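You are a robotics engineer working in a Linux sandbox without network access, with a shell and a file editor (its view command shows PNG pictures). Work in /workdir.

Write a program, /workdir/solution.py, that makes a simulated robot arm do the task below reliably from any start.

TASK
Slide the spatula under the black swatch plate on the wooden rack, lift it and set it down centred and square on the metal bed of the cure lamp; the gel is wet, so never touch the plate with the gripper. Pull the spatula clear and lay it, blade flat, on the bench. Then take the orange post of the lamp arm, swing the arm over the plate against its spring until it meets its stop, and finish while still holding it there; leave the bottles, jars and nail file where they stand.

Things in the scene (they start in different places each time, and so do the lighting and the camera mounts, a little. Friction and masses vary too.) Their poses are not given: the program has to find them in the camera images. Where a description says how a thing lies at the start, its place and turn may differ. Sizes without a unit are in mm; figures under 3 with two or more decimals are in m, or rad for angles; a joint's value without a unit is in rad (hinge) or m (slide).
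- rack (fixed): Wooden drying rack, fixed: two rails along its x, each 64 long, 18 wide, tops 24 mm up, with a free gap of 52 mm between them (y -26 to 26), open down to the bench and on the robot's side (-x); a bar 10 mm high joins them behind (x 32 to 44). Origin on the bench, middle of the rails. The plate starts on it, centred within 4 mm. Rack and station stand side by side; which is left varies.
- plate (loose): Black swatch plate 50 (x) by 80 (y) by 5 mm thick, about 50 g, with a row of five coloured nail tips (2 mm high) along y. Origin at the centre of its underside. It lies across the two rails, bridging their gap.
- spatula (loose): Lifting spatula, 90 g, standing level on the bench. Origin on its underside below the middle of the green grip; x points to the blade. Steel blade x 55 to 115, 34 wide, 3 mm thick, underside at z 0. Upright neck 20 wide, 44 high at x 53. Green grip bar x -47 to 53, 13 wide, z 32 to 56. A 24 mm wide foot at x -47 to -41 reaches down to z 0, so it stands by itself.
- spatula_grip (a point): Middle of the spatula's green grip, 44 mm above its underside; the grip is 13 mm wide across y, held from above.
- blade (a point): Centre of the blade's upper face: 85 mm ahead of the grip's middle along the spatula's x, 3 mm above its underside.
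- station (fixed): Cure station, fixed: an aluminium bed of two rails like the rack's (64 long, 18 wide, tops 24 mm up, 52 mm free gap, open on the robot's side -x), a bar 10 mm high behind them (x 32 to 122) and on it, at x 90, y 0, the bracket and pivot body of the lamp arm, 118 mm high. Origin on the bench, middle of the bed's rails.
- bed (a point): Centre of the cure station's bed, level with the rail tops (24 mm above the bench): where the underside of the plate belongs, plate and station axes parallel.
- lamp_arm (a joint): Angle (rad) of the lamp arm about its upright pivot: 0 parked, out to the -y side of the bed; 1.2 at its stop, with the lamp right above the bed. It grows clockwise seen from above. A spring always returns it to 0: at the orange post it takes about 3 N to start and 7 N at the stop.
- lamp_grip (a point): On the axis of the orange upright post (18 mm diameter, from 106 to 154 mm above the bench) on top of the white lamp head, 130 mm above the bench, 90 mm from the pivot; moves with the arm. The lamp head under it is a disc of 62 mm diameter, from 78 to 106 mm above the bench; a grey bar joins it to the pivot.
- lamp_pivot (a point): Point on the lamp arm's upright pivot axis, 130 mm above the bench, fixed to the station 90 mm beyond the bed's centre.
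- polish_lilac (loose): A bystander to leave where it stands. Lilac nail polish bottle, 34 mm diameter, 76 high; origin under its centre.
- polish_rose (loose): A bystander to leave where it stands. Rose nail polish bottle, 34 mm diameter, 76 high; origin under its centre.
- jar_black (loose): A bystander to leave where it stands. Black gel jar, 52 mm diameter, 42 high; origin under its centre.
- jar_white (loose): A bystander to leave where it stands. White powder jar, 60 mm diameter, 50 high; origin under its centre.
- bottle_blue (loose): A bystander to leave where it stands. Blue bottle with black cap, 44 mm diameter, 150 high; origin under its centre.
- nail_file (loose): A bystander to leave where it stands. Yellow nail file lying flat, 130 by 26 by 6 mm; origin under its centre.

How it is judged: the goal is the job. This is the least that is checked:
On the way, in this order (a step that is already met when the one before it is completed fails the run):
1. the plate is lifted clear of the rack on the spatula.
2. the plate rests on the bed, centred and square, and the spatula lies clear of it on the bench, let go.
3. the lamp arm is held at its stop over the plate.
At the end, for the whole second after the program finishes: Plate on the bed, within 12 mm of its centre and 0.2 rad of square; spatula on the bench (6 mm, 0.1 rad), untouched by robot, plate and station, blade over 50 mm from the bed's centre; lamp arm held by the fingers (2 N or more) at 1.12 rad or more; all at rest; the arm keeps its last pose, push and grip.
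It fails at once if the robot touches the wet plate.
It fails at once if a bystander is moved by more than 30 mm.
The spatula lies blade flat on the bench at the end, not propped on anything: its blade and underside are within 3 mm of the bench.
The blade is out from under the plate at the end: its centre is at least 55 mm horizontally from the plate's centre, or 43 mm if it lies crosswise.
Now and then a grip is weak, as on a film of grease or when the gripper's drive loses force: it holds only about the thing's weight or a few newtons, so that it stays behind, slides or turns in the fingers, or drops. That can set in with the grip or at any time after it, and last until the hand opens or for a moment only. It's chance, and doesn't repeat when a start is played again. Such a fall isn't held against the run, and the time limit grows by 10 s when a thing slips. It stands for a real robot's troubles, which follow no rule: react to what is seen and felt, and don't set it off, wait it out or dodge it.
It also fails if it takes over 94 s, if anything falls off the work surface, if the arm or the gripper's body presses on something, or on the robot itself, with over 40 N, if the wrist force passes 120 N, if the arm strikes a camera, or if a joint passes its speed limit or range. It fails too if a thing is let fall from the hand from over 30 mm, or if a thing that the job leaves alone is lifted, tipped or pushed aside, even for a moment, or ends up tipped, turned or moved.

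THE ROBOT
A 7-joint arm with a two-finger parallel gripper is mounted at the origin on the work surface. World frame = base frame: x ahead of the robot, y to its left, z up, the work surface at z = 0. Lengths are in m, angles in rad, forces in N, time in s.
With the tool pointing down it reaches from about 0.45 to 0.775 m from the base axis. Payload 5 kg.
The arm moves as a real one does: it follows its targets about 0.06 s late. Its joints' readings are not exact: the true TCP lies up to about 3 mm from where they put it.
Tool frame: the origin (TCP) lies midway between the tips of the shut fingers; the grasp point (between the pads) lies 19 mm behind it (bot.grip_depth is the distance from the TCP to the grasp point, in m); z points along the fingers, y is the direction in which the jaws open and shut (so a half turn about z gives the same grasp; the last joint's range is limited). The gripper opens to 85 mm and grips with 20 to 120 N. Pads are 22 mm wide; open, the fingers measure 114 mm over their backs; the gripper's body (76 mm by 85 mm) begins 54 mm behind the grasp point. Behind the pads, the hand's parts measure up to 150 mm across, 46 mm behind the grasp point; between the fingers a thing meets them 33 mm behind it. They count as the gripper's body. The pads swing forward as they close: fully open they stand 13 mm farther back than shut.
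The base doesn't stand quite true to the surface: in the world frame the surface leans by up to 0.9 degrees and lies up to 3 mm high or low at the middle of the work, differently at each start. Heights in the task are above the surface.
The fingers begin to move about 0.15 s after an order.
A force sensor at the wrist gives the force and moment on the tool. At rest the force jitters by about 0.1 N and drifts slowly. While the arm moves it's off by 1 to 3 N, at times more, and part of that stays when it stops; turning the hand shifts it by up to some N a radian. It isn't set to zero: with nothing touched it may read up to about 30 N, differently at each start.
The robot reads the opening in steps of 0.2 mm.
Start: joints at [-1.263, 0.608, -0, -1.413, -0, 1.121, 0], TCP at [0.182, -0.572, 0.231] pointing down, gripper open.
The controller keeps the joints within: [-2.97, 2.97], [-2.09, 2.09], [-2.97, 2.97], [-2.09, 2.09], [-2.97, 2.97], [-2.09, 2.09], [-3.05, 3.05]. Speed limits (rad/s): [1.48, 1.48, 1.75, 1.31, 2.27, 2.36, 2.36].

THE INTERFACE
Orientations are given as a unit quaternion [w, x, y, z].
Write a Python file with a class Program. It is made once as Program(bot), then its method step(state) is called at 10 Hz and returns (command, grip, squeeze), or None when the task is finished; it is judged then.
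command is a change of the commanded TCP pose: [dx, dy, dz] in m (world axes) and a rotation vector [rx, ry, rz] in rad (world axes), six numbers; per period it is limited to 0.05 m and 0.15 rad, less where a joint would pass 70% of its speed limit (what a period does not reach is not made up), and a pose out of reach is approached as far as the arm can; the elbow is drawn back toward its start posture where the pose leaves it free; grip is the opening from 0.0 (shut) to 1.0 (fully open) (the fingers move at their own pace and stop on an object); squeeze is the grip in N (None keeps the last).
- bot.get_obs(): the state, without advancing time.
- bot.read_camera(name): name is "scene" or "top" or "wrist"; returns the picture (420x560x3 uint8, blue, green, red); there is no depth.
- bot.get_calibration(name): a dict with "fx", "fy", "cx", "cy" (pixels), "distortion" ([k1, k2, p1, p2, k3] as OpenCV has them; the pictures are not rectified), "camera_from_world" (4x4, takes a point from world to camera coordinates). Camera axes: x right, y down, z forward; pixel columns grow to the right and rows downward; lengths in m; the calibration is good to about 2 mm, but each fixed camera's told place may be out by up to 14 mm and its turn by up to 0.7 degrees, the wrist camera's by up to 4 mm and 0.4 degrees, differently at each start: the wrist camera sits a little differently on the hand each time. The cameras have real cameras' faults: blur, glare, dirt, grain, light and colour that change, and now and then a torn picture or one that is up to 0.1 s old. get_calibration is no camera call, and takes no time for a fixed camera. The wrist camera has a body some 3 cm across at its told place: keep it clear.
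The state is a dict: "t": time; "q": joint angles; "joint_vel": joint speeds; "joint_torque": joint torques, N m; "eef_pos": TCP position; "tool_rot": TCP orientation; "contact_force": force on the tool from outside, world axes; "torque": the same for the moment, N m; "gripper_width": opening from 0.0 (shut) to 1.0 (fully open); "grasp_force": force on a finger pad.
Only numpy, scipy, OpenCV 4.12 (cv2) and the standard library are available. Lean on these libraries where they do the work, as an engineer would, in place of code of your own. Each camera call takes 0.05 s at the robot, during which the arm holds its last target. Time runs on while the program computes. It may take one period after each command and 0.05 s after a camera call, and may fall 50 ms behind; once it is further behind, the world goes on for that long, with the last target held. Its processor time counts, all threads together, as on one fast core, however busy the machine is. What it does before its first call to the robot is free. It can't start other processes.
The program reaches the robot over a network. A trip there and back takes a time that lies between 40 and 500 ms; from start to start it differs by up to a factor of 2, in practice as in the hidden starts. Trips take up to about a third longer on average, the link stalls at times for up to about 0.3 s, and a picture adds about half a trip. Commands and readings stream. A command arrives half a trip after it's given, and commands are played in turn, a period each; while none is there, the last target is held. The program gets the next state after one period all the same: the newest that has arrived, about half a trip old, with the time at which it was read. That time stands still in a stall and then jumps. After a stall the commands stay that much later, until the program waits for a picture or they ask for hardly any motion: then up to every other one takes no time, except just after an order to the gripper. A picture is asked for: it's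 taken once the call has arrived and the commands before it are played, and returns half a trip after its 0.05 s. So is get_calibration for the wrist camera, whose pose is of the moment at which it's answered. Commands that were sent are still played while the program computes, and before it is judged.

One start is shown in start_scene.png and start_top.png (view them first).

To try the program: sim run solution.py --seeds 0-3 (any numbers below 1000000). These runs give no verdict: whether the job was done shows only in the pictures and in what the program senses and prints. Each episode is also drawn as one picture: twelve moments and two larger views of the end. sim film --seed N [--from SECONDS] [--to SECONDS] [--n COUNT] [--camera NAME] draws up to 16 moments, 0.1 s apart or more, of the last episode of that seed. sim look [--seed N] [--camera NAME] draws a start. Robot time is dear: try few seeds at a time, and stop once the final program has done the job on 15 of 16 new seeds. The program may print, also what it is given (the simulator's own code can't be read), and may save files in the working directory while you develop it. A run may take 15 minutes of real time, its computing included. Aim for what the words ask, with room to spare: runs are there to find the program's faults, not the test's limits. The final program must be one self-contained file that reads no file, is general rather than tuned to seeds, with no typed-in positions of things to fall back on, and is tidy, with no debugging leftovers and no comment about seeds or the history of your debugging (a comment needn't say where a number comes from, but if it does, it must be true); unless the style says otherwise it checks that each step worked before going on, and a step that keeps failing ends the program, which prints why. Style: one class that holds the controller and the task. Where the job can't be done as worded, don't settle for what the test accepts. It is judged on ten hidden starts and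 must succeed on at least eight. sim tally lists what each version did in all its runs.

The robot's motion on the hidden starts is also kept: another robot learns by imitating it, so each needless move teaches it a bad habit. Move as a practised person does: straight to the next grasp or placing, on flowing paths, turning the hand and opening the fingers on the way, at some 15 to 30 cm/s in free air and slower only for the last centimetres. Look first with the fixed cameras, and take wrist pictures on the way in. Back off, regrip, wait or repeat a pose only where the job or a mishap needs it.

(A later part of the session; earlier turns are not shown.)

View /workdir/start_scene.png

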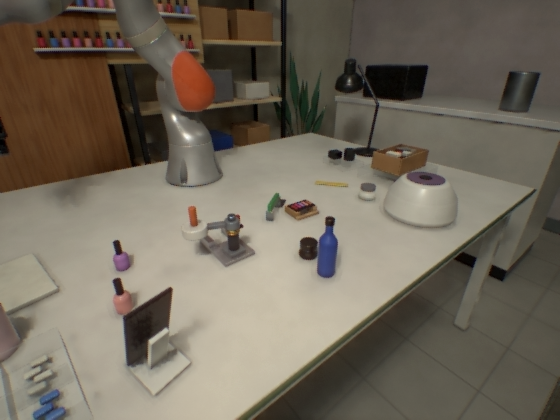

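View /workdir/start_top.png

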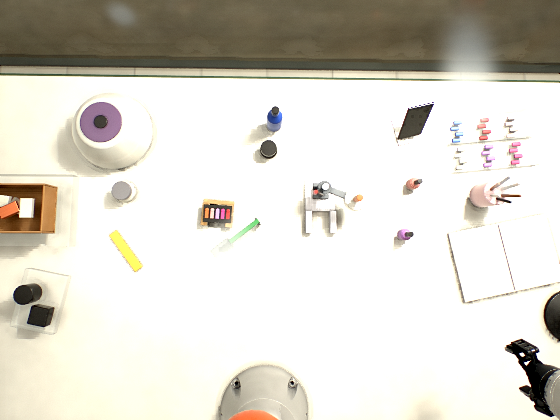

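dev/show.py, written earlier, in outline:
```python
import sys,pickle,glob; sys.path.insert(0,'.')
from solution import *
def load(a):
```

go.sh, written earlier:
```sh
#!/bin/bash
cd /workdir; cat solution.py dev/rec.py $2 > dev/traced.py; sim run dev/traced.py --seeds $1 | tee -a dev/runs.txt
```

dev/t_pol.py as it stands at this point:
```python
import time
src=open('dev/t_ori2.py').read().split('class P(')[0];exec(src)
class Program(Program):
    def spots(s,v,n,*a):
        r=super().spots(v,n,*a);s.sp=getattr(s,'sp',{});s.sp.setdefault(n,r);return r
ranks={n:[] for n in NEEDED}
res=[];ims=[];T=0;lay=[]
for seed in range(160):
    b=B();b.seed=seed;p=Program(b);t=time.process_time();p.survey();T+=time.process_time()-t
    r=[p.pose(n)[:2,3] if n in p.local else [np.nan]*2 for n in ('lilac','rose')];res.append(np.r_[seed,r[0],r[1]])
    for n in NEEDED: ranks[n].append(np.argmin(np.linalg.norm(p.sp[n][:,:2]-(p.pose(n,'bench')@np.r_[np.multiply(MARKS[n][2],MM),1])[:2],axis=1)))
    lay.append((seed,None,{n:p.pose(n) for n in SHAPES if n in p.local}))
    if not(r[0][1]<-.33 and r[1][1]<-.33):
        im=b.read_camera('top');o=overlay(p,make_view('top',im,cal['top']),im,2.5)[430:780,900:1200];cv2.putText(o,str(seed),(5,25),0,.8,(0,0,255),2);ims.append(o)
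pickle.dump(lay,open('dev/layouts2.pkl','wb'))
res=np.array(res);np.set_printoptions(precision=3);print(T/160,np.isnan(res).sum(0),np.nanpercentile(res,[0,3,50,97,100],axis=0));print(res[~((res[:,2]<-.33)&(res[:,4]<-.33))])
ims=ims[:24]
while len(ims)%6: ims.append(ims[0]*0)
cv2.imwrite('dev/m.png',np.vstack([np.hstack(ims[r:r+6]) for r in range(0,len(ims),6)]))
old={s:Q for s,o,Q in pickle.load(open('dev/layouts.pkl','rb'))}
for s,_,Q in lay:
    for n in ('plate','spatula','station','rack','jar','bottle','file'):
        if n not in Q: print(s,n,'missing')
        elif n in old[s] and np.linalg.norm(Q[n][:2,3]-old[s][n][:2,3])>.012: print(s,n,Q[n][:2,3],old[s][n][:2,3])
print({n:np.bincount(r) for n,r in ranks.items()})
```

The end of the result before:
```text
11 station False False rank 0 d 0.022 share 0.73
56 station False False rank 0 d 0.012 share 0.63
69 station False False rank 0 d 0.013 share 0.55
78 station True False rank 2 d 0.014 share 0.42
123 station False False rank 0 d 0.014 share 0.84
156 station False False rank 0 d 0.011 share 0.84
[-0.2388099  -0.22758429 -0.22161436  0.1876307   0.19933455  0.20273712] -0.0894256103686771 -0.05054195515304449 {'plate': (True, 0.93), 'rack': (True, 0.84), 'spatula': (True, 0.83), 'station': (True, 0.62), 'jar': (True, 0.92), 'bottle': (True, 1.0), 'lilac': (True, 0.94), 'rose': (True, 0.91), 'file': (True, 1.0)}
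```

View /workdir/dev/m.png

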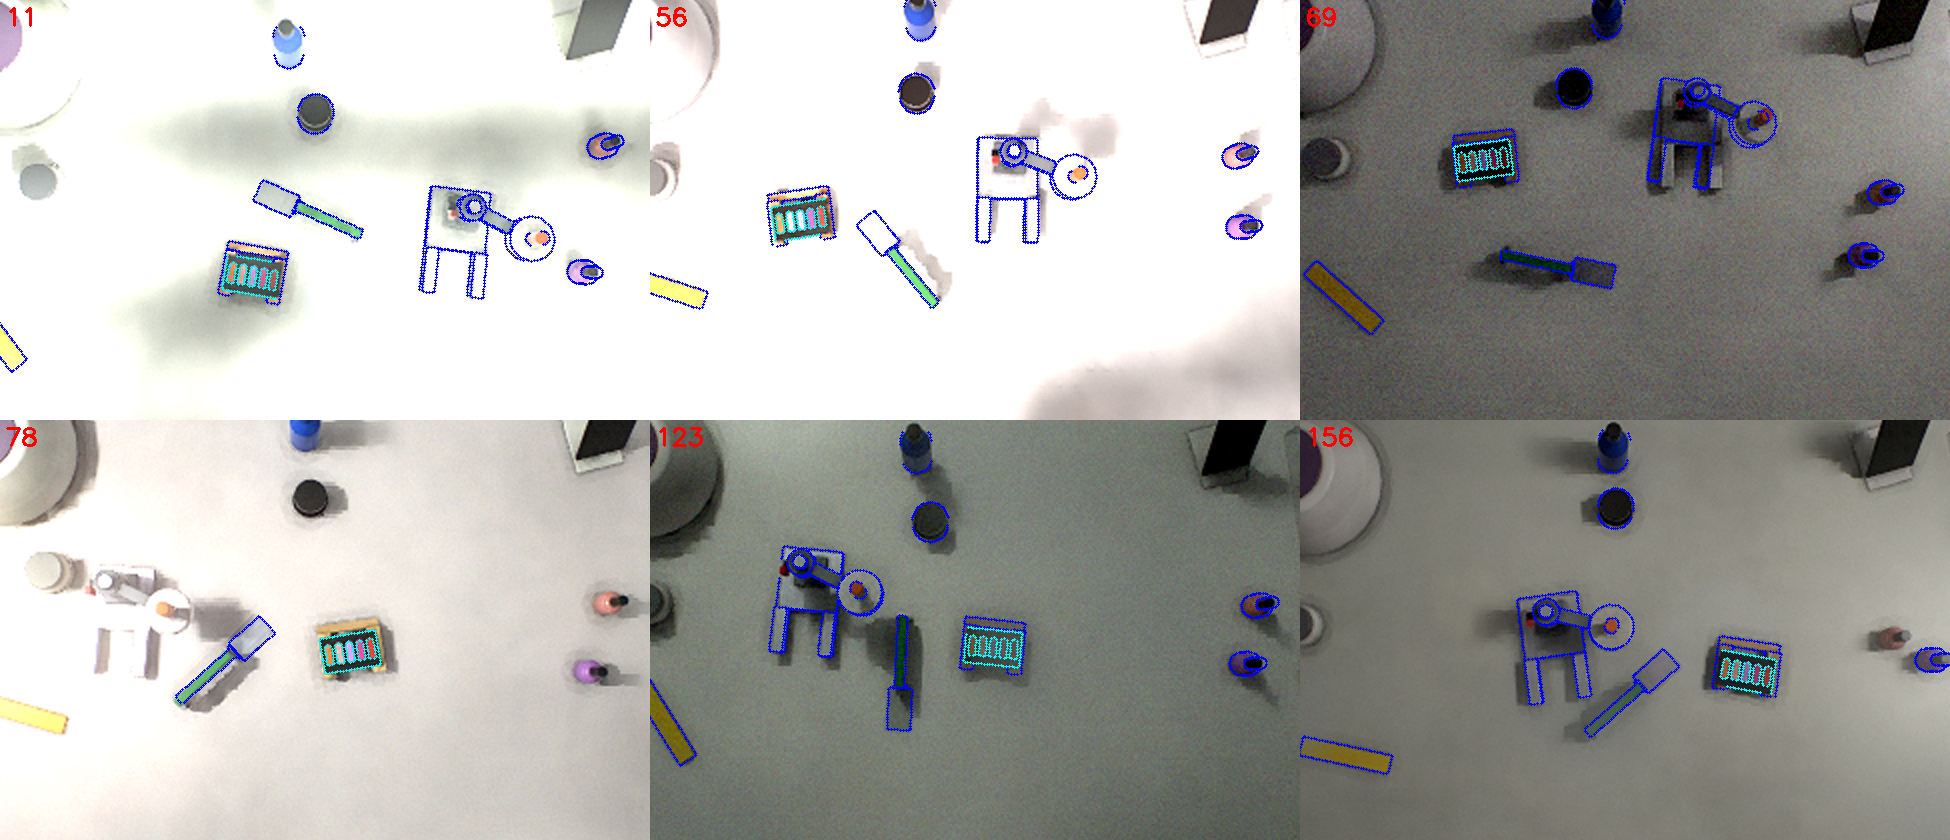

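```bash
cd /workdir; python3 - <<'E'
s=open('dev/t_pol.py').read()
s=s.replace("for seed in range(160):\n","for seed in range(160):\n    if seed==78: continue\n").replace(">.012: print",">.04: print")
open('dev/t_pol.py','w').write(s)
E
OMP_NUM_THREADS=1 python3 dev/t_pol.py | cut -c1-200 | head -50; sed 's/layouts.pkl/layouts2.pkl/' dev/dry.py > dev/dry3.py; cp dev/m.png dev/a.png; OMP_NUM_THREADS=1 python3 dev/dry3.py > dev/dry.txt; grep -vc Done dev/dry.txt; grep -v Done dev/dry.txt;  grep -c "looks 7" dev/dry.txt; grep "lilac\|rose" dev/dry.txt | cut -c1-100; sort -k3 -n dev/dry.txt | tail -3 | cut -c1-100
```

```bash
cd /workdir; dev/go.sh 78; dev/go.sh 69
```

```text
0.4587737900812498 [ 0  5  5 13 13] [[  0.      0.42   -0.511   0.466  -0.524]
 [  4.74    0.437  -0.493   0.543  -0.521]
 [ 80.      0.492  -0.444   0.608  -0.465]
 [154.26    0.549  -0.396   0.657  -0.405]
 [159.      0.581  -0.384   0.691  -0.396]]
[[ 35.      0.476  -0.478     nan     nan]
 [ 45.      0.497  -0.464     nan     nan]
 [ 54.      0.499  -0.429     nan     nan]
 [ 58.      0.505  -0.454     nan     nan]
 [ 60.      0.445  -0.472     nan     nan]
 [ 62.      0.465  -0.42      nan     nan]
 [ 68.        nan     nan   0.484  -0.446]
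 [ 70.        nan     nan   0.575  -0.475]
 [ 87.      0.471  -0.488     nan     nan]
 [ 88.      0.539  -0.413     nan     nan]
 [ 91.        nan     nan   0.466  -0.496]
 [ 98.        nan     nan     nan     nan]
 [103.      0.494  -0.451     nan     nan]
 [109.      0.494  -0.408     nan     nan]
 [127.        nan     nan   0.539  -0.461]
 [128.      0.479  -0.427     nan     nan]
 [156.      0.507  -0.511     nan     nan]]
48 bottle [0.676 0.462] [0.811 0.004]
50 jar [0.584 0.391] [ 0.767 -0.047]
53 bottle [ 0.621 -0.478] [ 0.836 -0.041]
58 bottle [0.815 0.405] [ 0.817 -0.03 ]
60 bottle [0.842 0.435] [ 0.844 -0.023]
66 bottle [0.771 0.458] [0.83  0.015]
68 jar [0.523 0.381] [ 0.798 -0.087]
70 jar [ 0.476 -0.484] [0.734 0.016]
89 jar [0.506 0.392] [ 0.67  -0.007]
98 jar [0.553 0.461] [ 0.738 -0.005]
101 jar [0.624 0.371] [ 0.76  -0.059]
108 jar [ 0.671 -0.039] [0.571 0.42 ]
109 jar [0.577 0.472] [0.751 0.041]
124 jar [0.576 0.366] [ 0.677 -0.027]
140 bottle missing
153 jar [0.552 0.412] [0.736 0.028]
154 jar [0.52  0.448] [0.715 0.041]
{'plate': array([155,   2,   1,   1]), 'spatula': array([53, 66, 39,  1]), 'station': array([153,   1,   5])}
0
7
5 t 26.0 looks 7 len 2.45 lift 38 strain 0.0 q7 2.89 cpu 0.47 clear rack 4.4@13.8 [-0.157  0.     0.
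82 t 26.1 looks 7 len 2.52 lift 56 strain 1.7 q7 2.16 cpu 0.66 clear station 6.0@19.1 [-0.157 -0.   
134 t 27.1 looks 7 len 2.25 lift 58 strain 3.1 q7 2.69 cpu 0.59 clear station 6.0@18.2 [-0.107  0.09
```

```text
seed 78: ran (31.94 s, 1.79 s of it while the program computed)
  peaks (forces smoothed over 0.04 s; joint_speed as a share of its limit): {'wrist_N': 18.72, 'joint_speed': 0.54}
  printed:
    Done: the plate lies 2.0 mm and 0.002 rad off the bed's centre, and the lamp is held at its stop with 18 N.
    LOG dev/data/run_17992223579_29384.pkl | plate on bed [-1.   1.7 22.9  2.   3.4  2.2] | end force [  4.1 -15.    9.3] width 17.1
    |t |s pl92 sp83 st46 ra84 ja100 bo95 fi100 ro94 li96 |w st59(44) sp71(38) [rest 4.9] |w pl79 sp76 |w sp76 pl81 ra100 |w sp65 pl80 |w sp63 pl76 st72 |w sp65 pl85 st75 [rest 2.9] |w st73 pl95 sp84
seed 78 drawn, picture: /workdir/pics/film_39_78.png
1 run
seed 69: ran (53.63 s, 3.54 s of it while the program computed)
  peaks (forces smoothed over 0.04 s; joint_speed as a share of its limit): {'wrist_N': 15.14, 'joint_speed': 0.59}
  printed:
    8.8 s: the spatula has slipped in the fingers
    17.8 s: the spatula has slipped in the fingers
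    26.1 s: the spatula has slipped in the fingers
    32.9 s: the spatula has slipped in the fingers
    Done: the plate lies 1.0 mm and 0.000 rad off the bed's centre, and the lamp is held at its stop with 15 N.
    LOG dev/data/run_17992223892_30478.pkl | plate on bed [ 0.3 -0.9 24.1  0.2 -0.2  0. ] | end force [  0.7 -14.7   0.7] width 17.1
    |t |s pl97 sp94 st82 ra77 ja100 bo95 fi97 ro97 li81 |w st74 sp76 |w sp89 pl82 ra91 |w sp89 |w sp60 |w sp80 pl86 ra70 |w sp82 pl82(29) |w sp83 |w pl90(48) pl90 sp83(35) |w sp50 pl80 ra70 |w sp83 pl80(21) |w sp86 |w pl93(55) pl93 sp88(57) |w sp70 pl80 ra81 |w sp69 |w sp92(13) |w sp84 pl80 ra72 |w sp76 pl85 |w sp80 pl82 st79 |w sp81 pl78 st80 [rest 2.4] |w st72 pl94 sp81
seed 69 drawn, picture: /workdir/pics/film_40_69.png
1 run
```

```bash
cd /workdir; cat > dev/t_sag2.py <<'E'
import sys,time; sys.path.insert(0,'dev')
from show import *
def cases(files):
  for fn in files:
    log,fits=pickle.load(open(fn,'rb'))
    pics=[(l[1][0],l[2]) for l in log if l[0]=='read_camera'];cal={l[1][0]:l[2] for l in log[::-1] if l[0]=='get_calibration'}
    done=set()
    for k,f in enumerate(fits):
        if f[2]!='spatula' or f[5][1]['spatula']!='hand' or f[0] in done: continue
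        done.add(f[0])
        if '19429' in fn and f[0]>6: continue
        p=Program(None);p.restore(tuple(x.copy() for x in fits[k-1][5]));p.state=f[6];v=make_view(*pics[f[0]-1],cal['wrist'])
        c=np.zeros((6*len(NODES),)*2);n=min(len(p.cov),len(c));c[:n,:n]=p.cov[:n,:n];p.cov=c
        first=p.parent['spatula']!='hand'
        if first:
            for n,a,r in log:
                if n=='state': st=r
                if n=='cmd' and 'close' in a[1] and st['t']<f[6]['t']: p.key=a[0]
            p.seat('spatula','hand')
        p.put('hand',None,f[5][0]['hand'],HAND_DOUBT)
        p.parent['plate']=f[5][1]['plate'];p.local['plate']=f[5][0]['plate']
        yield fn[-9:-4],f[0]-1,first,p,v,pics[f[0]-1][1]
if __name__=='__main__':
  ims=[]
  for fn,i,first,p,v,im in cases(glob.glob('dev/data/run_*_30478.pkl')):
        pose,cov=p.belief(v,'spatula');a,A=p.scan(v,'spatula',pose,cov+covariance(HELD));grip=frame(GRASP_X,0,GRASP_Z)
        b=[p.scan(v,'spatula',pose@grip@frame(z=-s*MM,pitch=t)@np.linalg.inv(grip),covariance(SLIPPED)) for s,t in ((0,0),(9,0),(18,0),(6,-.25),(6,.25))]
        e,T=max(b,key=lambda x:x[0]);print(i,first,key_of(p.local['spatula'])*1000,'%d'%a,[round(x[0]) for x in b],key_of(p.local['wrist']@T)*1000)
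        o=overlay(p,v,cv2.convertScaleAbs(im,alpha=1.4),2)[60:660,380:780];cv2.putText(o,str(i),(5,25),0,.8,(0,0,255),2);ims.append(o)
  ims=ims[:10]
  cv2.imwrite('dev/m.png',np.vstack([np.hstack(ims[r:r+5]) for r in (0,5)]))
E
python3 dev/t_sag2.py
```

View /workdir/dev/m.png

```text
3 True [-30.    0.  -27.3   0.    0.    0. ] 47 [55, 64, 52, 60, 27] [ -23.7   -0.6  -35.6    0.5 -133.    -2.4]
4 False [ -24.8   -0.6  -36.    -2.4 -127.3    1. ] 70 [71, 56, 42, 46, 39] [ -24.8   -0.6  -36.    -2.4 -127.3    1. ]
6 True [-30.    0.  -27.3   0.    0.    0. ] 42 [43, 47, 39, 41, 30] [-29.   -1.1 -35.8   0.9 -72.6  -3.6]
7 False [-28.4  -0.1 -28.7  -1.3  -1.4  -3.4] 30 [32, 38, 28, 35, 9] [ -21.7    0.5  -37.2   -2.5 -145.6   -1.9]
8 False [ -21.5    0.1  -36.5   -2.8 -135.5   -2.1] 45 [45, 32, 26, 22, 14] [ -21.5    0.1  -36.5   -2.8 -135.5   -2.1]
10 True [-30.    0.  -27.3   0.    0.    0. ] 28 [26, 20, 15, 25, 11] [-28.9  -0.9 -27.1   1.2 -20.1  -2.2]
11 False [-28.4  -0.2 -24.1   1.2 -12.1  -1.9] 29 [39, 35, 24, 26, 8] [-22.7   0.6 -23.9  -0.  -97.    0. ]
12 False [-23.    0.3 -23.   -2.5 -77.8   0.9] 42 [42, 31, 21, 23, 11] [-23.    0.3 -23.   -2.5 -77.8   0.9]
14 True [-30.    0.  -27.3   0.    0.    0. ] 27 [24, 22, 21, 28, 11] [ -28.2    0.5  -43.2   -0.5 -110.1    2.5]
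15 False [-30.    0.3 -37.6  -2.6 -51.2   2.7] 23 [24, 21, 14, 24, 13] [ -26.3   -0.2  -52.7   -1.5 -193.2    2.3]
17 True [-30.    0.  -27.3   0.    0.    0. ] 23 [24, 24, 17, 26, 13] [ -26.8   -0.4  -42.3    0.9 -168.9   -0.9]
18 False [-32.4   0.1 -27.5  -1.8   0.5   0.4] 42 [42, 32, 24, 24, 12] [-32.4   0.1 -27.5  -1.8   0.5   0.4]
19 False [-32.4   0.1 -27.4  -1.5   0.8   0.6] 43 [44, 34, 24, 27, 11] [-32.4   0.1 -27.4  -1.5   0.8   0.6]
20 False [-33.1   0.1 -27.3  -1.2   0.    0.7] 31 [31, 26, 22, 23, 10] [-33.1   0.1 -27.3  -1.2   0.    0.7]
```

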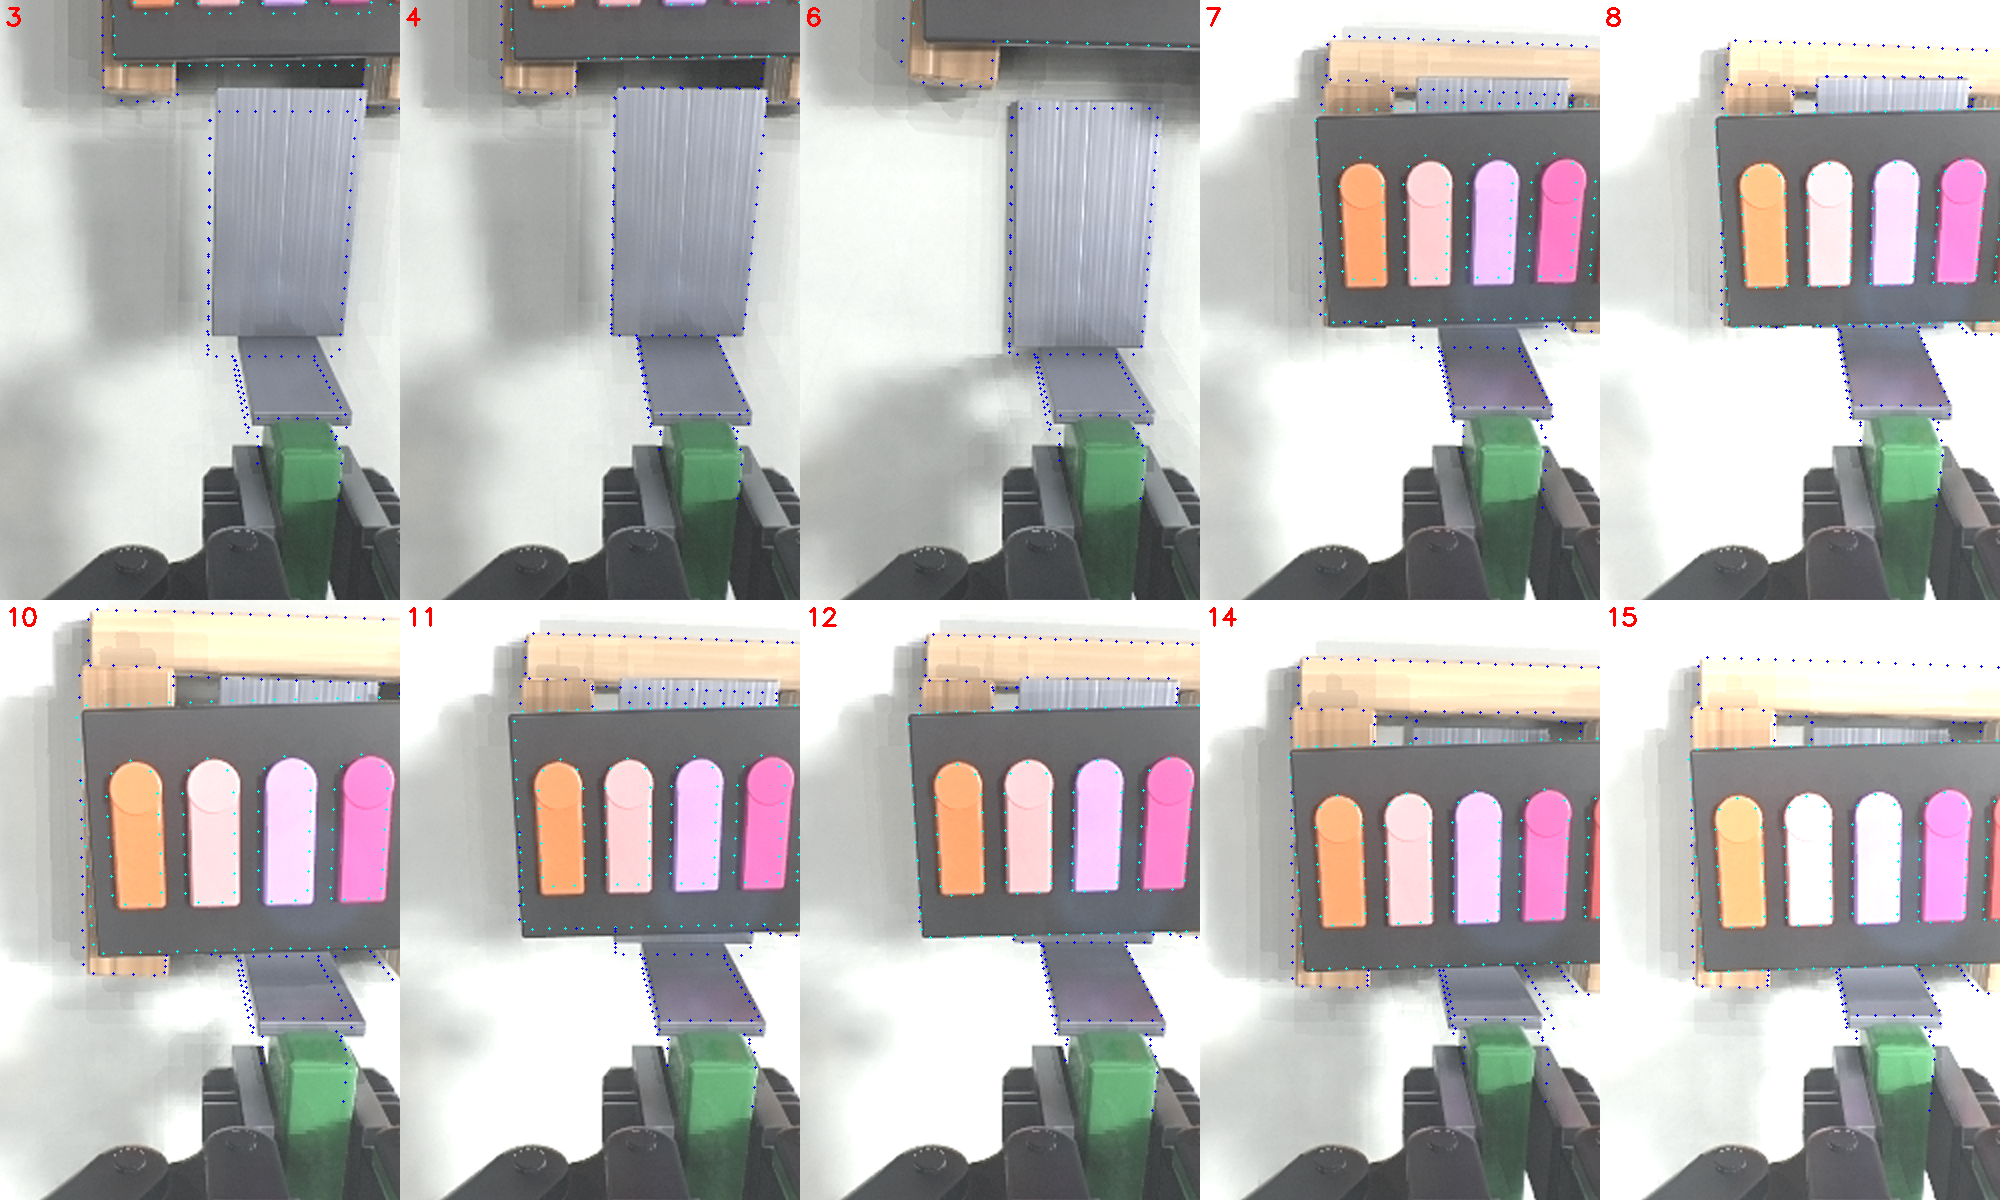

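```bash
cd /workdir; python3 dev/show.py _30478 trace 5.3 9 | cut -c1-170; echo; python3 dev/show.py _30478 trace 12.8 18 | cut -c1-170 | awk 'NR%2';  echo; python3 dev/show.py _30478 trace 21 42 | cut -c1-170 | awk 'NR%3==0'; sim film --seed 69 --from 5.6 --to 8.6 --n 16 --camera wrist
```

View /workdir/pics/part_6_69.png

```text
5.33 [449.5  59.7  71.2] cmd-meas [ -0.   -0.  -37.6] F [-0.9 -0.1 -1.1] M [ -9.8   7.2 -38.2] w 35.9 g 0 cpu 0.00 take_s/follow
5.43 [449.3  59.7  52.7] cmd-meas [  0.1   0.  -24.2] F [-0.1 -0.1  0.4] M [ -8.5   5.4 -38.2] w 35.9 g 0 cpu 0.00 take_s/follow
5.53 [449.3  59.7  40.7] cmd-meas [  0.2   0.  -14.6] F [-0.8 -0.5 -1. ] M [ -8.8   6.  -38.4] w 35.9 g 0 cpu 0.00 take_s/follow
5.62 [449.3  59.7  33. ] cmd-meas [ 0.1  0.  -7.5] F [-0.3  0.1 -1.5] M [ -8.2   7.  -37.9] w 35.9 g 0 cpu 0.00 take_s/follow
5.73 [449.3  59.7  27.7] cmd-meas [ 0.1  0.  -2.2] F [ 0.5 -0.3 -0.4] M [ -9.6   6.3 -38.6] w 35.9 g 0 cpu 0.00 take_s/close/wait
5.83 [449.4  59.7  25.9] cmd-meas [ 0.1  0.  -0.4] F [ 0.3 -0.3 -0.3] M [ -8.9   5.7 -37.1] w 35.9 g 0 cpu 0.00 take_s/close/wait
5.93 [449.4  59.7  25.5] cmd-meas [0. 0. 0.] F [ 0.3  0.1 -0.2] M [ -8.9   4.8 -36.1] w 35.9 g 0 cpu 0.00 take_s/close/wait
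6.03 [449.4  59.7  25.5] cmd-meas [0. 0. 0.] F [ 0.5  0.2 -0.1] M [ -8.9   4.1 -37.9] w 33.6 g 0 cpu 0.00 take_s/close/wait
6.13 [449.5  59.8  25.5] cmd-meas [ 0. -0.  0.] F [ 0.4 -0.  -0.1] M [ -9.8   2.8 -36.5] w 19.0 g 0 cpu 0.00 take_s/close/wait
6.23 [449.5  59.7  25.6] cmd-meas [-0.1  0.   0.6] F [ 0.3 -0.1  3.2] M [-14.7   3.7 -37. ] w 12.5 g 30 cpu 0.03 scoop/follow
6.33 [449.5  59.7  25.6] cmd-meas [-0.1  0.   3.3] F [ 0.4 -0.4  3. ] M [-18.5   3.  -36.4] w 12.5 g 30 cpu 0.00 scoop/follow
6.43 [449.5  59.7  25.7] cmd-meas [-0.1  0.9  8. ] F [ 0.2  0.2 -1.5] M [-10.7   6.1 -37.5] w 12.5 g 29 cpu 0.00 scoop/follow
6.53 [449.4  59.7  26.7] cmd-meas [-0.5  4.6 12.1] F [-0.   0.3 -1.6] M [ -9.    5.9 -36.3] w 12.7 g 16 cpu 0.00 scoop/follow
6.63 [449.3  59.9  29.8] cmd-meas [-1.6 12.1 12.4] F [ 0.1  0.1 -2.1] M [-11.1   4.8 -36.6] w 12.7 g 15 cpu 0.00 scoop/follow
6.73 [449.2  61.4  34.7] cmd-meas [-3.1 21.4  8.8] F [ 0.4 -1.4 -1.5] M [-13.3   2.7 -37.9] w 12.7 g 15 cpu 0.00 scoop/follow
6.83 [448.7  65.3  39.1] cmd-meas [-4.3 28.7  4.7] F [ 1.3 -2.7 -0.5] M [-19.5   3.3 -35.9] w 12.3 g 30 cpu 0.00 scoop/follow
6.92 [447.6  73.4  42.3] cmd-meas [-4.8 30.8  1.8] F [-0.4 -0.4 -0.7] M [-15.5   1.7 -33.3] w 12.3 g 30 cpu 0.00 scoop/follow
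7.03 [445.9  84.1  43.5] cmd-meas [-4.3 29.   0.9] F [ 0.7 -1.3 -0.1] M [-10.1   2.1 -29.7] w 12.3 g 30 cpu 0.00 scoop/follow
7.13 [444.   96.1  43.9] cmd-meas [-3.1 24.6  0.9] F [ 0.4  0.1 -0. ] M [ -5.5   2.2 -22.4] w 12.3 g 30 cpu 0.00 scoop/follow
7.22 [442.6 105.3  44.1] cmd-meas [-1.5 21.8  1.1] F [-0.3  0.8 -0.3] M [ -1.6   2.8 -15.2] w 12.3 g 30 cpu 0.00 scoop/follow
7.33 [441.5 113.9  44.4] cmd-meas [ 0.5 18.4  1.4] F [ 0.3  0.5 -1.4] M [ -1.3   2.2 -11.3] w 12.3 g 30 cpu 0.00 scoop/follow
7.43 [440.9 122.   44.8] cmd-meas [ 3.1 14.7  1.6] F [-0.5 -0.2 -1.3] M [ 0.4  4.2 -3.2] w 12.3 g 30 cpu 0.00 scoop/follow
7.53 [441.2 128.2  45.3] cmd-meas [ 5.8 12.   1.9] F [ 0.1  0.2 -1.7] M [1.5 1.9 4.7] w 12.3 g 30 cpu 0.00 scoop/follow
7.63 [442.4 133.2  45.9] cmd-meas [9.  9.7 2.3] F [-0.1 -0.4 -0.5] M [ 4.9  1.3 10. ] w 12.3 g 30 cpu 0.00 scoop/follow
7.73 [444.6 137.4  46.6] cmd-meas [12.4  7.8  2.9] F [-0.1 -0.8 -0.2] M [ 5.2  2.6 18.2] w 12.3 g 30 cpu 0.00 scoop/follow
7.83 [447.6 140.5  47.3] cmd-meas [16.3  6.6  4.2] F [-0.3 -0.3 -0.6] M [ 6.6  4.4 23.7] w 12.3 g 30 cpu 0.00 scoop/follow
7.93 [452.5 143.4  48.4] cmd-meas [18.8  5.2  5.9] F [-0.3 -0.  -0.9] M [ 7.6  4.6 29.7] w 12.3 g 30 cpu 0.00 scoop/follow
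8.03 [458.4 145.6  49.9] cmd-meas [18.7  4.1  7.3] F [-0.8  1.  -1.7] M [ 9.1  7.7 35.2] w 12.3 g 30 cpu 0.00 scoop/follow
8.13 [465.4 147.4  52.1] cmd-meas [14.8  2.8  6.9] F [ 0.1  0.1 -1.4] M [ 7.4  6.9 38.5] w 12.3 g 30 cpu 0.00 scoop/follow
8.23 [472.4 148.9  54.9] cmd-meas [8.5 1.5 4.6] F [ 0.4  0.5 -0.6] M [10.8  3.7 42.7] w 12.3 g 30 cpu 0.00 scoop/follow
8.33 [477.7 149.8  57.5] cmd-meas [3.2 0.6 2. ] F [ 0.5  1.3 -2.2] M [10.5  4.5 45.1] w 12.3 g 30 cpu 0.00 scoop/check/look
8.43 [480.2 150.2  58.9] cmd-meas [0.7 0.2 0.5] F [ 0.6  0.8 -1. ] M [13.4  3.9 46. ] w 12.3 g 30 cpu 0.00 scoop/check/look
8.53 [480.9 150.4  59.4] cmd-meas [-0.   0.1  0.1] F [ 0.2  0.1 -0. ] M [12.3  6.3 44.5] w 12.3 g 30 cpu 0.24 recove/back_o/settle

12.87 [485.7 150.4 175.8] cmd-meas [ -0.9   0.2 -10.4] F [ 0.1 -0.2 -0.2] M [10.7 10.4 45.5] w 35.9 g 0 cpu 0.00 take_s/follow
13.07 [485.5 150.5 172. ] cmd-meas [ -3.1   0.5 -46.1] F [-0.2  0.   1.3] M [ 9.7  7.6 48.2] w 35.9 g 0 cpu 0.00 take_s/follow
13.28 [483.7 150.9 144. ] cmd-meas [ -1.8   0.3 -67.1] F [ 0.6 -0.2  2.2] M [12.7  8.6 45.7] w 35.9 g 0 cpu 0.00 take_s/follow
13.47 [482.  151.1  97.9] cmd-meas [  0.    0.1 -55.4] F [ 0.4  0.6 -0.9] M [10.1 12.1 46.5] w 35.9 g 0 cpu 0.00 take_s/follow
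13.68 [481.8 151.1  53.9] cmd-meas [  0.3   0.1 -25.4] F [ 0.   1.1 -1. ] M [ 9.6 11.3 46.7] w 35.9 g 0 cpu 0.00 take_s/follow
13.88 [482.  151.1  32.5] cmd-meas [ 0.1  0.1 -7. ] F [-0.4  0.1 -1.1] M [10.2 10.5 46.8] w 35.9 g 0 cpu 0.00 take_s/follow
14.07 [482.1 151.1  25.9] cmd-meas [ 0.1  0.  -0.4] F [ 0.2  0.3 -0. ] M [12.4  9.7 45.7] w 35.9 g 0 cpu 0.00 take_s/close/wait
14.28 [482.1 151.1  25.5] cmd-meas [0. 0. 0.] F [ 0.3 -0.   0.2] M [11.5 10.3 46.4] w 34.6 g 0 cpu 0.00 take_s/close/wait
14.47 [482.2 151.2  25.6] cmd-meas [-0.1 -0.  -0.1] F [0.1 0.2 3.7] M [18.5 20.2 49.9] w 12.5 g 26 cpu 0.00 scoop/check/look
14.67 [482.2 151.2  25.6] cmd-meas [-0.   0.1  0.6] F [ 0.1 -0.   0. ] M [14.1 18.8 49.7] w 12.5 g 26 cpu 0.26 scoop/lift_p/follow
15.32 [482.1 151.1  25.6] cmd-meas [1.7 1.4 6.4] F [ 0.   0.3 -4.9] M [10.9 10.  46.5] w 12.7 g 15 cpu 0.00 scoop/lift_p/follow
15.53 [482.5 151.8  29.1] cmd-meas [10.8  2.7  8. ] F [-0.1 -0.2 -4.7] M [11.4 10.9 46.5] w 12.7 g 15 cpu 0.00 scoop/lift_p/follow
15.72 [488.6 153.7  35.6] cmd-meas [19.7  2.7  1.9] F [-1.  -0.1 -5. ] M [ 9.5 13.1 46.6] w 12.7 g 14 cpu 0.00 scoop/lift_p/follow
15.93 [502.2 155.7  37.4] cmd-meas [21.   2.6  0.3] F [-0.2 -0.1 -4.6] M [11.6 10.1 45.7] w 12.7 g 14 cpu 0.00 scoop/lift_p/follow
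16.12 [517.3 157.5  37.5] cmd-meas [17.   2.1  0.3] F [-0.6 -0.1 -4.7] M [10.3 10.6 44.7] w 12.7 g 15 cpu 0.00 scoop/lift_p/follow
16.32 [530.3 159.1  37.6] cmd-meas [10.4  1.3  1.8] F [-0.3 -0.8 -3.9] M [12.2  7.4 45.4] w 12.7 g 15 cpu 0.00 scoop/lift_p/follow
16.52 [538.3 160.1  38.2] cmd-meas [3.9 0.5 7.4] F [ 0.4 -0.2 -5.7] M [10.7  6.9 46.9] w 12.7 g 15 cpu 0.00 scoop/lift_p/follow
16.73 [541.9 160.5  42.6] cmd-meas [ 0.3  0.1 10.7] F [ 0.2  0.1 -5.2] M [10.7  8.6 46.2] w 12.3 g 29 cpu 0.00 scoop/lift_p/follow
16.93 [542.1 160.6  50.1] cmd-meas [ 0.   0.1 10.6] F [ 0.3 -0.2 -5.9] M [ 9.7 12.7 44.6] w 12.3 g 29 cpu 0.00 scoop/lift_p/follow
17.12 [542.  160.6  57.7] cmd-meas [0.  0.  6.8] F [-0.3 -0.  -5. ] M [10.9 12.1 46.2] w 12.3 g 29 cpu 0.00 scoop/lift_p/follow
17.32 [542.  160.6  63.4] cmd-meas [0.1 0.  1.5] F [-0.3  0.4 -5.1] M [11.5 10.2 47.4] w 12.3 g 29 cpu 0.00 scoop/lift_p/check/look
17.52 [542.  160.6  64.7] cmd-meas [-0. -0. -0.] F [-0.1  0.1 -0. ] M [11.9 11.3 45.8] w 12.3 g 29 cpu 0.18 recove/back_o/settle

21.23 [536.1 160.  166.2] cmd-meas [-2.  -0.3  9.2] F [ 0.5 -0.6  3.8] M [ 8.9 11.4 45.2] w 35.9 g 0 cpu 0.00 approa/look
22.19 [534.1 159.7 175.5] cmd-meas [  1.8  -0.7 -10.4] F [ 0.1 -0.  -0.1] M [ 9.8  9.9 46.8] w 35.9 g 0 cpu 0.00 take_s/follow
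22.49 [536.9 158.8 160.3] cmd-meas [  5.1  -2.3 -60.4] F [ 0.2 -0.4  1.6] M [10.   9.8 44.1] w 35.9 g 0 cpu 0.00 take_s/follow
22.78 [542.3 156.5  94.9] cmd-meas [ -0.   -0.1 -54.6] F [0.3 0.4 0.1] M [ 9.6  8.4 45.9] w 35.9 g 0 cpu 0.00 take_s/follow
23.08 [542.1 156.3  39.2] cmd-meas [  0.1   0.1 -15.8] F [ 0.3 -0.2 -1.2] M [11.3  9.4 45.4] w 35.9 g 0 cpu 0.00 take_s/follow
23.39 [542.1 156.3  23.2] cmd-meas [ 0.1  0.1 -0.4] F [ 0.4 -0.3 -0.2] M [11.1  9.9 44.4] w 35.9 g 0 cpu 0.00 take_s/close/wait
23.68 [542.2 156.3  22.8] cmd-meas [ 0.  0. -0.] F [ 0.1 -0.1  0.4] M [10.7  9.6 46.2] w 21.6 g 0 cpu 0.00 take_s/close/wait
23.98 [542.2 156.3  22.8] cmd-meas [-0.   0.2  0.6] F [0.1 0.  0.1] M [ 9.8 15.5 45.2] w 12.5 g 31 cpu 0.20 scoop/lift_p/follow
24.63 [542.1 156.7  23.9] cmd-meas [-0.2  2.9 10. ] F [-0.2 -0.2 -1.5] M [ 9.8  7.3 45.8] w 12.5 g 31 cpu 0.00 scoop/lift_p/follow
24.93 [541.8 159.7  34.8] cmd-meas [-0.1  0.5 10.8] F [-0.1  0.2 -1.2] M [10.8  7.5 44.9] w 12.5 g 31 cpu 0.00 scoop/lift_p/follow
25.23 [541.7 160.3  46. ] cmd-meas [-0.1 -0.1 10.2] F [-0.3 -0.4 -2.3] M [10.4  9.4 46.5] w 12.5 g 31 cpu 0.00 scoop/lift_p/follow
25.53 [541.6 160.2  56.7] cmd-meas [-0.  -0.   3.5] F [-0.2  0.2 -1.7] M [10.6  9.6 46.3] w 12.5 g 31 cpu 0.00 scoop/lift_p/follow
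25.83 [541.5 160.2  60.1] cmd-meas [-0. -0. -0.] F [ 0.  -0.3 -0. ] M [10.5 11.  46.1] w 12.5 g 31 cpu 0.14 recove/back_o/settle
26.57 [541.5 160.2  60.1] cmd-meas [ 0. -0.  0.] F [ 0.1 -0.2 -0.1] M [11.4  8.3 44.8] w 12.5 g 31 cpu 0.00 recove/put_ba/look
27.11 [541.6 160.2  60.1] cmd-meas [-0.   0.  -3.8] F [ 0.1 -0.1  0. ] M [10.2 11.  45.6] w 12.5 g 31 cpu 0.00 recove/put_ba/follow
27.42 [541.6 160.2  55.3] cmd-meas [-0.  -0.  -9.5] F [ 0.3 -0.1 -0.3] M [10.1  9.  46.1] w 12.5 g 31 cpu 0.00 recove/put_ba/follow
27.72 [541.5 160.2  44.8] cmd-meas [-0.   0.  -9.7] F [ 0.1 -0.   0.2] M [10.4 10.1 46.8] w 12.5 g 31 cpu 0.00 recove/put_ba/follow
28.02 [541.5 160.2  34.1] cmd-meas [-0.   0.  -5.9] F [-0.4  0.   1. ] M [12.   6.  47.2] w 12.5 g 31 cpu 0.00 recove/put_ba/follow
28.31 [541.5 160.2  28.2] cmd-meas [ 0.   0.  -0.2] F [-0.2  0.3  0.3] M [10.4  7.4 46.5] w 12.5 g 31 cpu 0.00 recove/put_ba/releas/wait
28.61 [541.6 160.2  28. ] cmd-meas [-0.  -0.   1.3] F [-0.4  0.   1.4] M [ 9.8 10.  45.4] w 28.2 g 0 cpu 0.02 approa/follow
28.92 [541.5 160.2  30.5] cmd-meas [ 0.2 -0.  31.8] F [-0.8 -0.4  1. ] M [ 9.8  9.1 46.7] w 35.9 g 0 cpu 0.00 approa/follow
29.21 [541.6 160.1  64.8] cmd-meas [ 1.2  0.2 63.2] F [-1.2 -0.1  1.1] M [ 8.4 10.1 45.7] w 35.9 g 0 cpu 0.00 approa/follow
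29.52 [543.3 160.5 132.6] cmd-meas [ 3.2  0.7 41.1] F [-1.1  0.4  1.4] M [ 9.9  8.9 46.2] w 35.9 g 0 cpu 0.00 approa/follow
29.81 [546.8 161.3 173.9] cmd-meas [ 0.  -0.   1.7] F [0.6 0.2 3.6] M [10.4  7.8 44. ] w 35.9 g 0 cpu 0.00 approa/look
31.05 [546.9 161.2 175. ] cmd-meas [ -0.2  -2.5 -28.9] F [ 0.   0.  -0.1] M [11.1  8.4 45.8] w 35.9 g 0 cpu 0.00 take_s/follow
31.35 [547.  158.5 140.7] cmd-meas [  0.9  -1.8 -69.1] F [0.1 0.1 1.9] M [10.   9.1 46.2] w 35.9 g 0 cpu 0.00 take_s/follow
31.64 [547.9 156.7  69.5] cmd-meas [  1.    0.2 -32.2] F [ 0.1 -0.2 -2.2] M [10.5 13.6 44.7] w 35.9 g 0 cpu 0.00 take_s/follow
31.95 [548.8 156.8  36.7] cmd-meas [ 0.2  0.1 -2.6] F [-0.2  0.3 -1. ] M [ 9.8 11.5 45.6] w 35.9 g 0 cpu 0.00 take_s/close/wait
32.24 [549.  156.9  34.1] cmd-meas [ 0. -0.  0.] F [-0.1  0.1 -0.7] M [10.6 12.8 46.5] w 35.5 g 0 cpu 0.00 take_s/close/wait
32.55 [549.1 157.   34.2] cmd-meas [-0.1 -0.1 -0.1] F [-0.7 -0.   3.5] M [21.  22.2 49.3] w 12.3 g 28 cpu 0.00 scoop/check/look
33.23 [549.1 157.   34.2] cmd-meas [-0.  0. -0.] F [-0.   0.2  0.1] M [24.1 22.4 48.7] w 12.3 g 28 cpu 0.00 recove/put_ba/look
33.98 [549.1 157.   34.2] cmd-meas [-0. -0. -0.] F [-0.1  0.1  0.1] M [26.9 23.5 51.4] w 12.3 g 28 cpu 0.00 recove/put_ba/releas/wait
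34.28 [549.  156.9  34.1] cmd-meas [0.  0.1 1.6] F [ 0.6 -0.5 -4. ] M [ 9.6 10.6 46.1] w 29.3 g 0 cpu 0.01 approa/follow
34.58 [548.8 156.9  36.8] cmd-meas [-0.5  0.  36.9] F [ 0.9 -0.2 -5.5] M [ 8.8 12.2 46.3] w 35.9 g 0 cpu 0.00 approa/follow
34.88 [548.1 156.8  80.4] cmd-meas [ 0.2  0.3 67. ] F [-0.5  0.2 -4.9] M [ 9.6 12.  46.4] w 35.9 g 0 cpu 0.00 approa/follow
35.17 [548.5 157.1 150.9] cmd-meas [ 0.1  0.2 25. ] F [-0.2 -0.  -2.6] M [11.7 10.6 46.8] w 35.9 g 0 cpu 0.00 approa/follow
35.48 [548.6 157.2 175.9] cmd-meas [-0.2  0.  -2.2] F [ 0.3 -0.1  0.2] M [10.6 10.1 46.9] w 35.9 g 0 cpu 0.24 take_s/follow
36.23 [548.5 157.3 170.8] cmd-meas [ -0.9   0.2 -44.9] F [ 1.  -0.2  0.5] M [10.8  7.7 44.1] w 35.9 g 0 cpu 0.00 take_s/follow
36.52 [547.8 157.6 118.7] cmd-meas [  0.3   0.1 -61.5] F [ 2.2  0.2 -0.5] M [ 9.7 10.4 45.4] w 35.9 g 0 cpu 0.00 take_s/follow
36.83 [548.  157.6  52.9] cmd-meas [  0.4   0.1 -24. ] F [ 0.2 -0.1 -1.6] M [ 9.6 10.8 45.6] w 35.9 g 0 cpu 0.00 take_s/follow
37.12 [548.4 157.7  28.2] cmd-meas [ 0.1  0.  -2.2] F [-0.2 -0.4  0. ] M [11.5 10.9 45.3] w 35.9 g 0 cpu 0.00 take_s/close/wait
37.42 [548.5 157.7  26. ] cmd-meas [0. 0. 0.] F [ 0.1 -0.3  0.3] M [11.6  9.2 45.7] w 35.5 g 0 cpu 0.00 take_s/close/wait
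37.73 [548.6 157.8  26.1] cmd-meas [-0.1 -0.  -0.1] F [-0.5 -0.3  3.3] M [18.6 17.6 47.1] w 12.5 g 29 cpu 0.00 scoop/check/look
38.38 [548.4 157.8  26.2] cmd-meas [-1.8  1.3  6.6] F [ 0.4  0.2 -4.3] M [10.8  8.4 45.8] w 12.5 g 29 cpu 0.00 scoop/lift_p/follow
38.67 [546.3 159.1  33.6] cmd-meas [-1.4  0.9 12.2] F [ 0.7  0.4 -5.3] M [ 9.6  8.6 45.6] w 12.5 g 29 cpu 0.00 scoop/lift_p/follow
38.98 [545.1 159.9  42. ] cmd-meas [-0.2  0.  14.9] F [ 0.4  0.2 -4.5] M [11.7  7.8 46.3] w 12.5 g 29 cpu 0.00 scoop/lift_p/follow
39.27 [544.8 160.   50.7] cmd-meas [-0.  -0.1 13.1] F [ 0.8  0.8 -5.8] M [ 9.4 11.  46. ] w 12.5 g 29 cpu 0.00 scoop/lift_p/follow
39.58 [544.7 159.9  61.2] cmd-meas [0.1 0.  2.9] F [ 0.7  0.4 -5.2] M [ 8.6 10.6 44.2] w 12.5 g 29 cpu 0.00 scoop/lift_p/check/look
40.29 [544.6 159.4  64. ] cmd-meas [ -1.8 -19.8  -0.6] F [0.3 0.4 0. ] M [12.2 10.6 46.6] w 12.5 g 29 cpu 0.00 delive/follow
40.58 [542.6 137.6  63.4] cmd-meas [ -4.9 -52.4  -0.6] F [0.5 1.2 0.6] M [18.4  9.2 44.5] w 12.5 g 29 cpu 0.00 delive/follow
40.88 [537.6  82.9  62.8] cmd-meas [ -5.  -53.7  -0.2] F [0.  0.3 0.3] M [10.1  8.7 45.1] w 12.5 g 29 cpu 0.00 delive/follow
41.19 [532.2  25.3  62.6] cmd-meas [ -4.7 -50.6  -0.1] F [-0.  0. -1.] M [ 8.7  9.3 43.3] w 12.5 g 29 cpu 0.00 delive/follow
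41.49 [527.3 -27.9  62.5] cmd-meas [ -1.7 -17.6  -0. ] F [ 0.1 -1.9 -0.2] M [-0.4  9.9 43.7] w 12.5 g 29 cpu 0.00 delive/follow
41.78 [525.6 -45.5  62.5] cmd-meas [ 0.2 -1.5 -0. ] F [ 0.1 -0.5  0.1] M [ 5.5  9.5 42.9] w 12.5 g 29 cpu 0.15 delive/follow
picture: /workdir/pics/part_6_69.png
```

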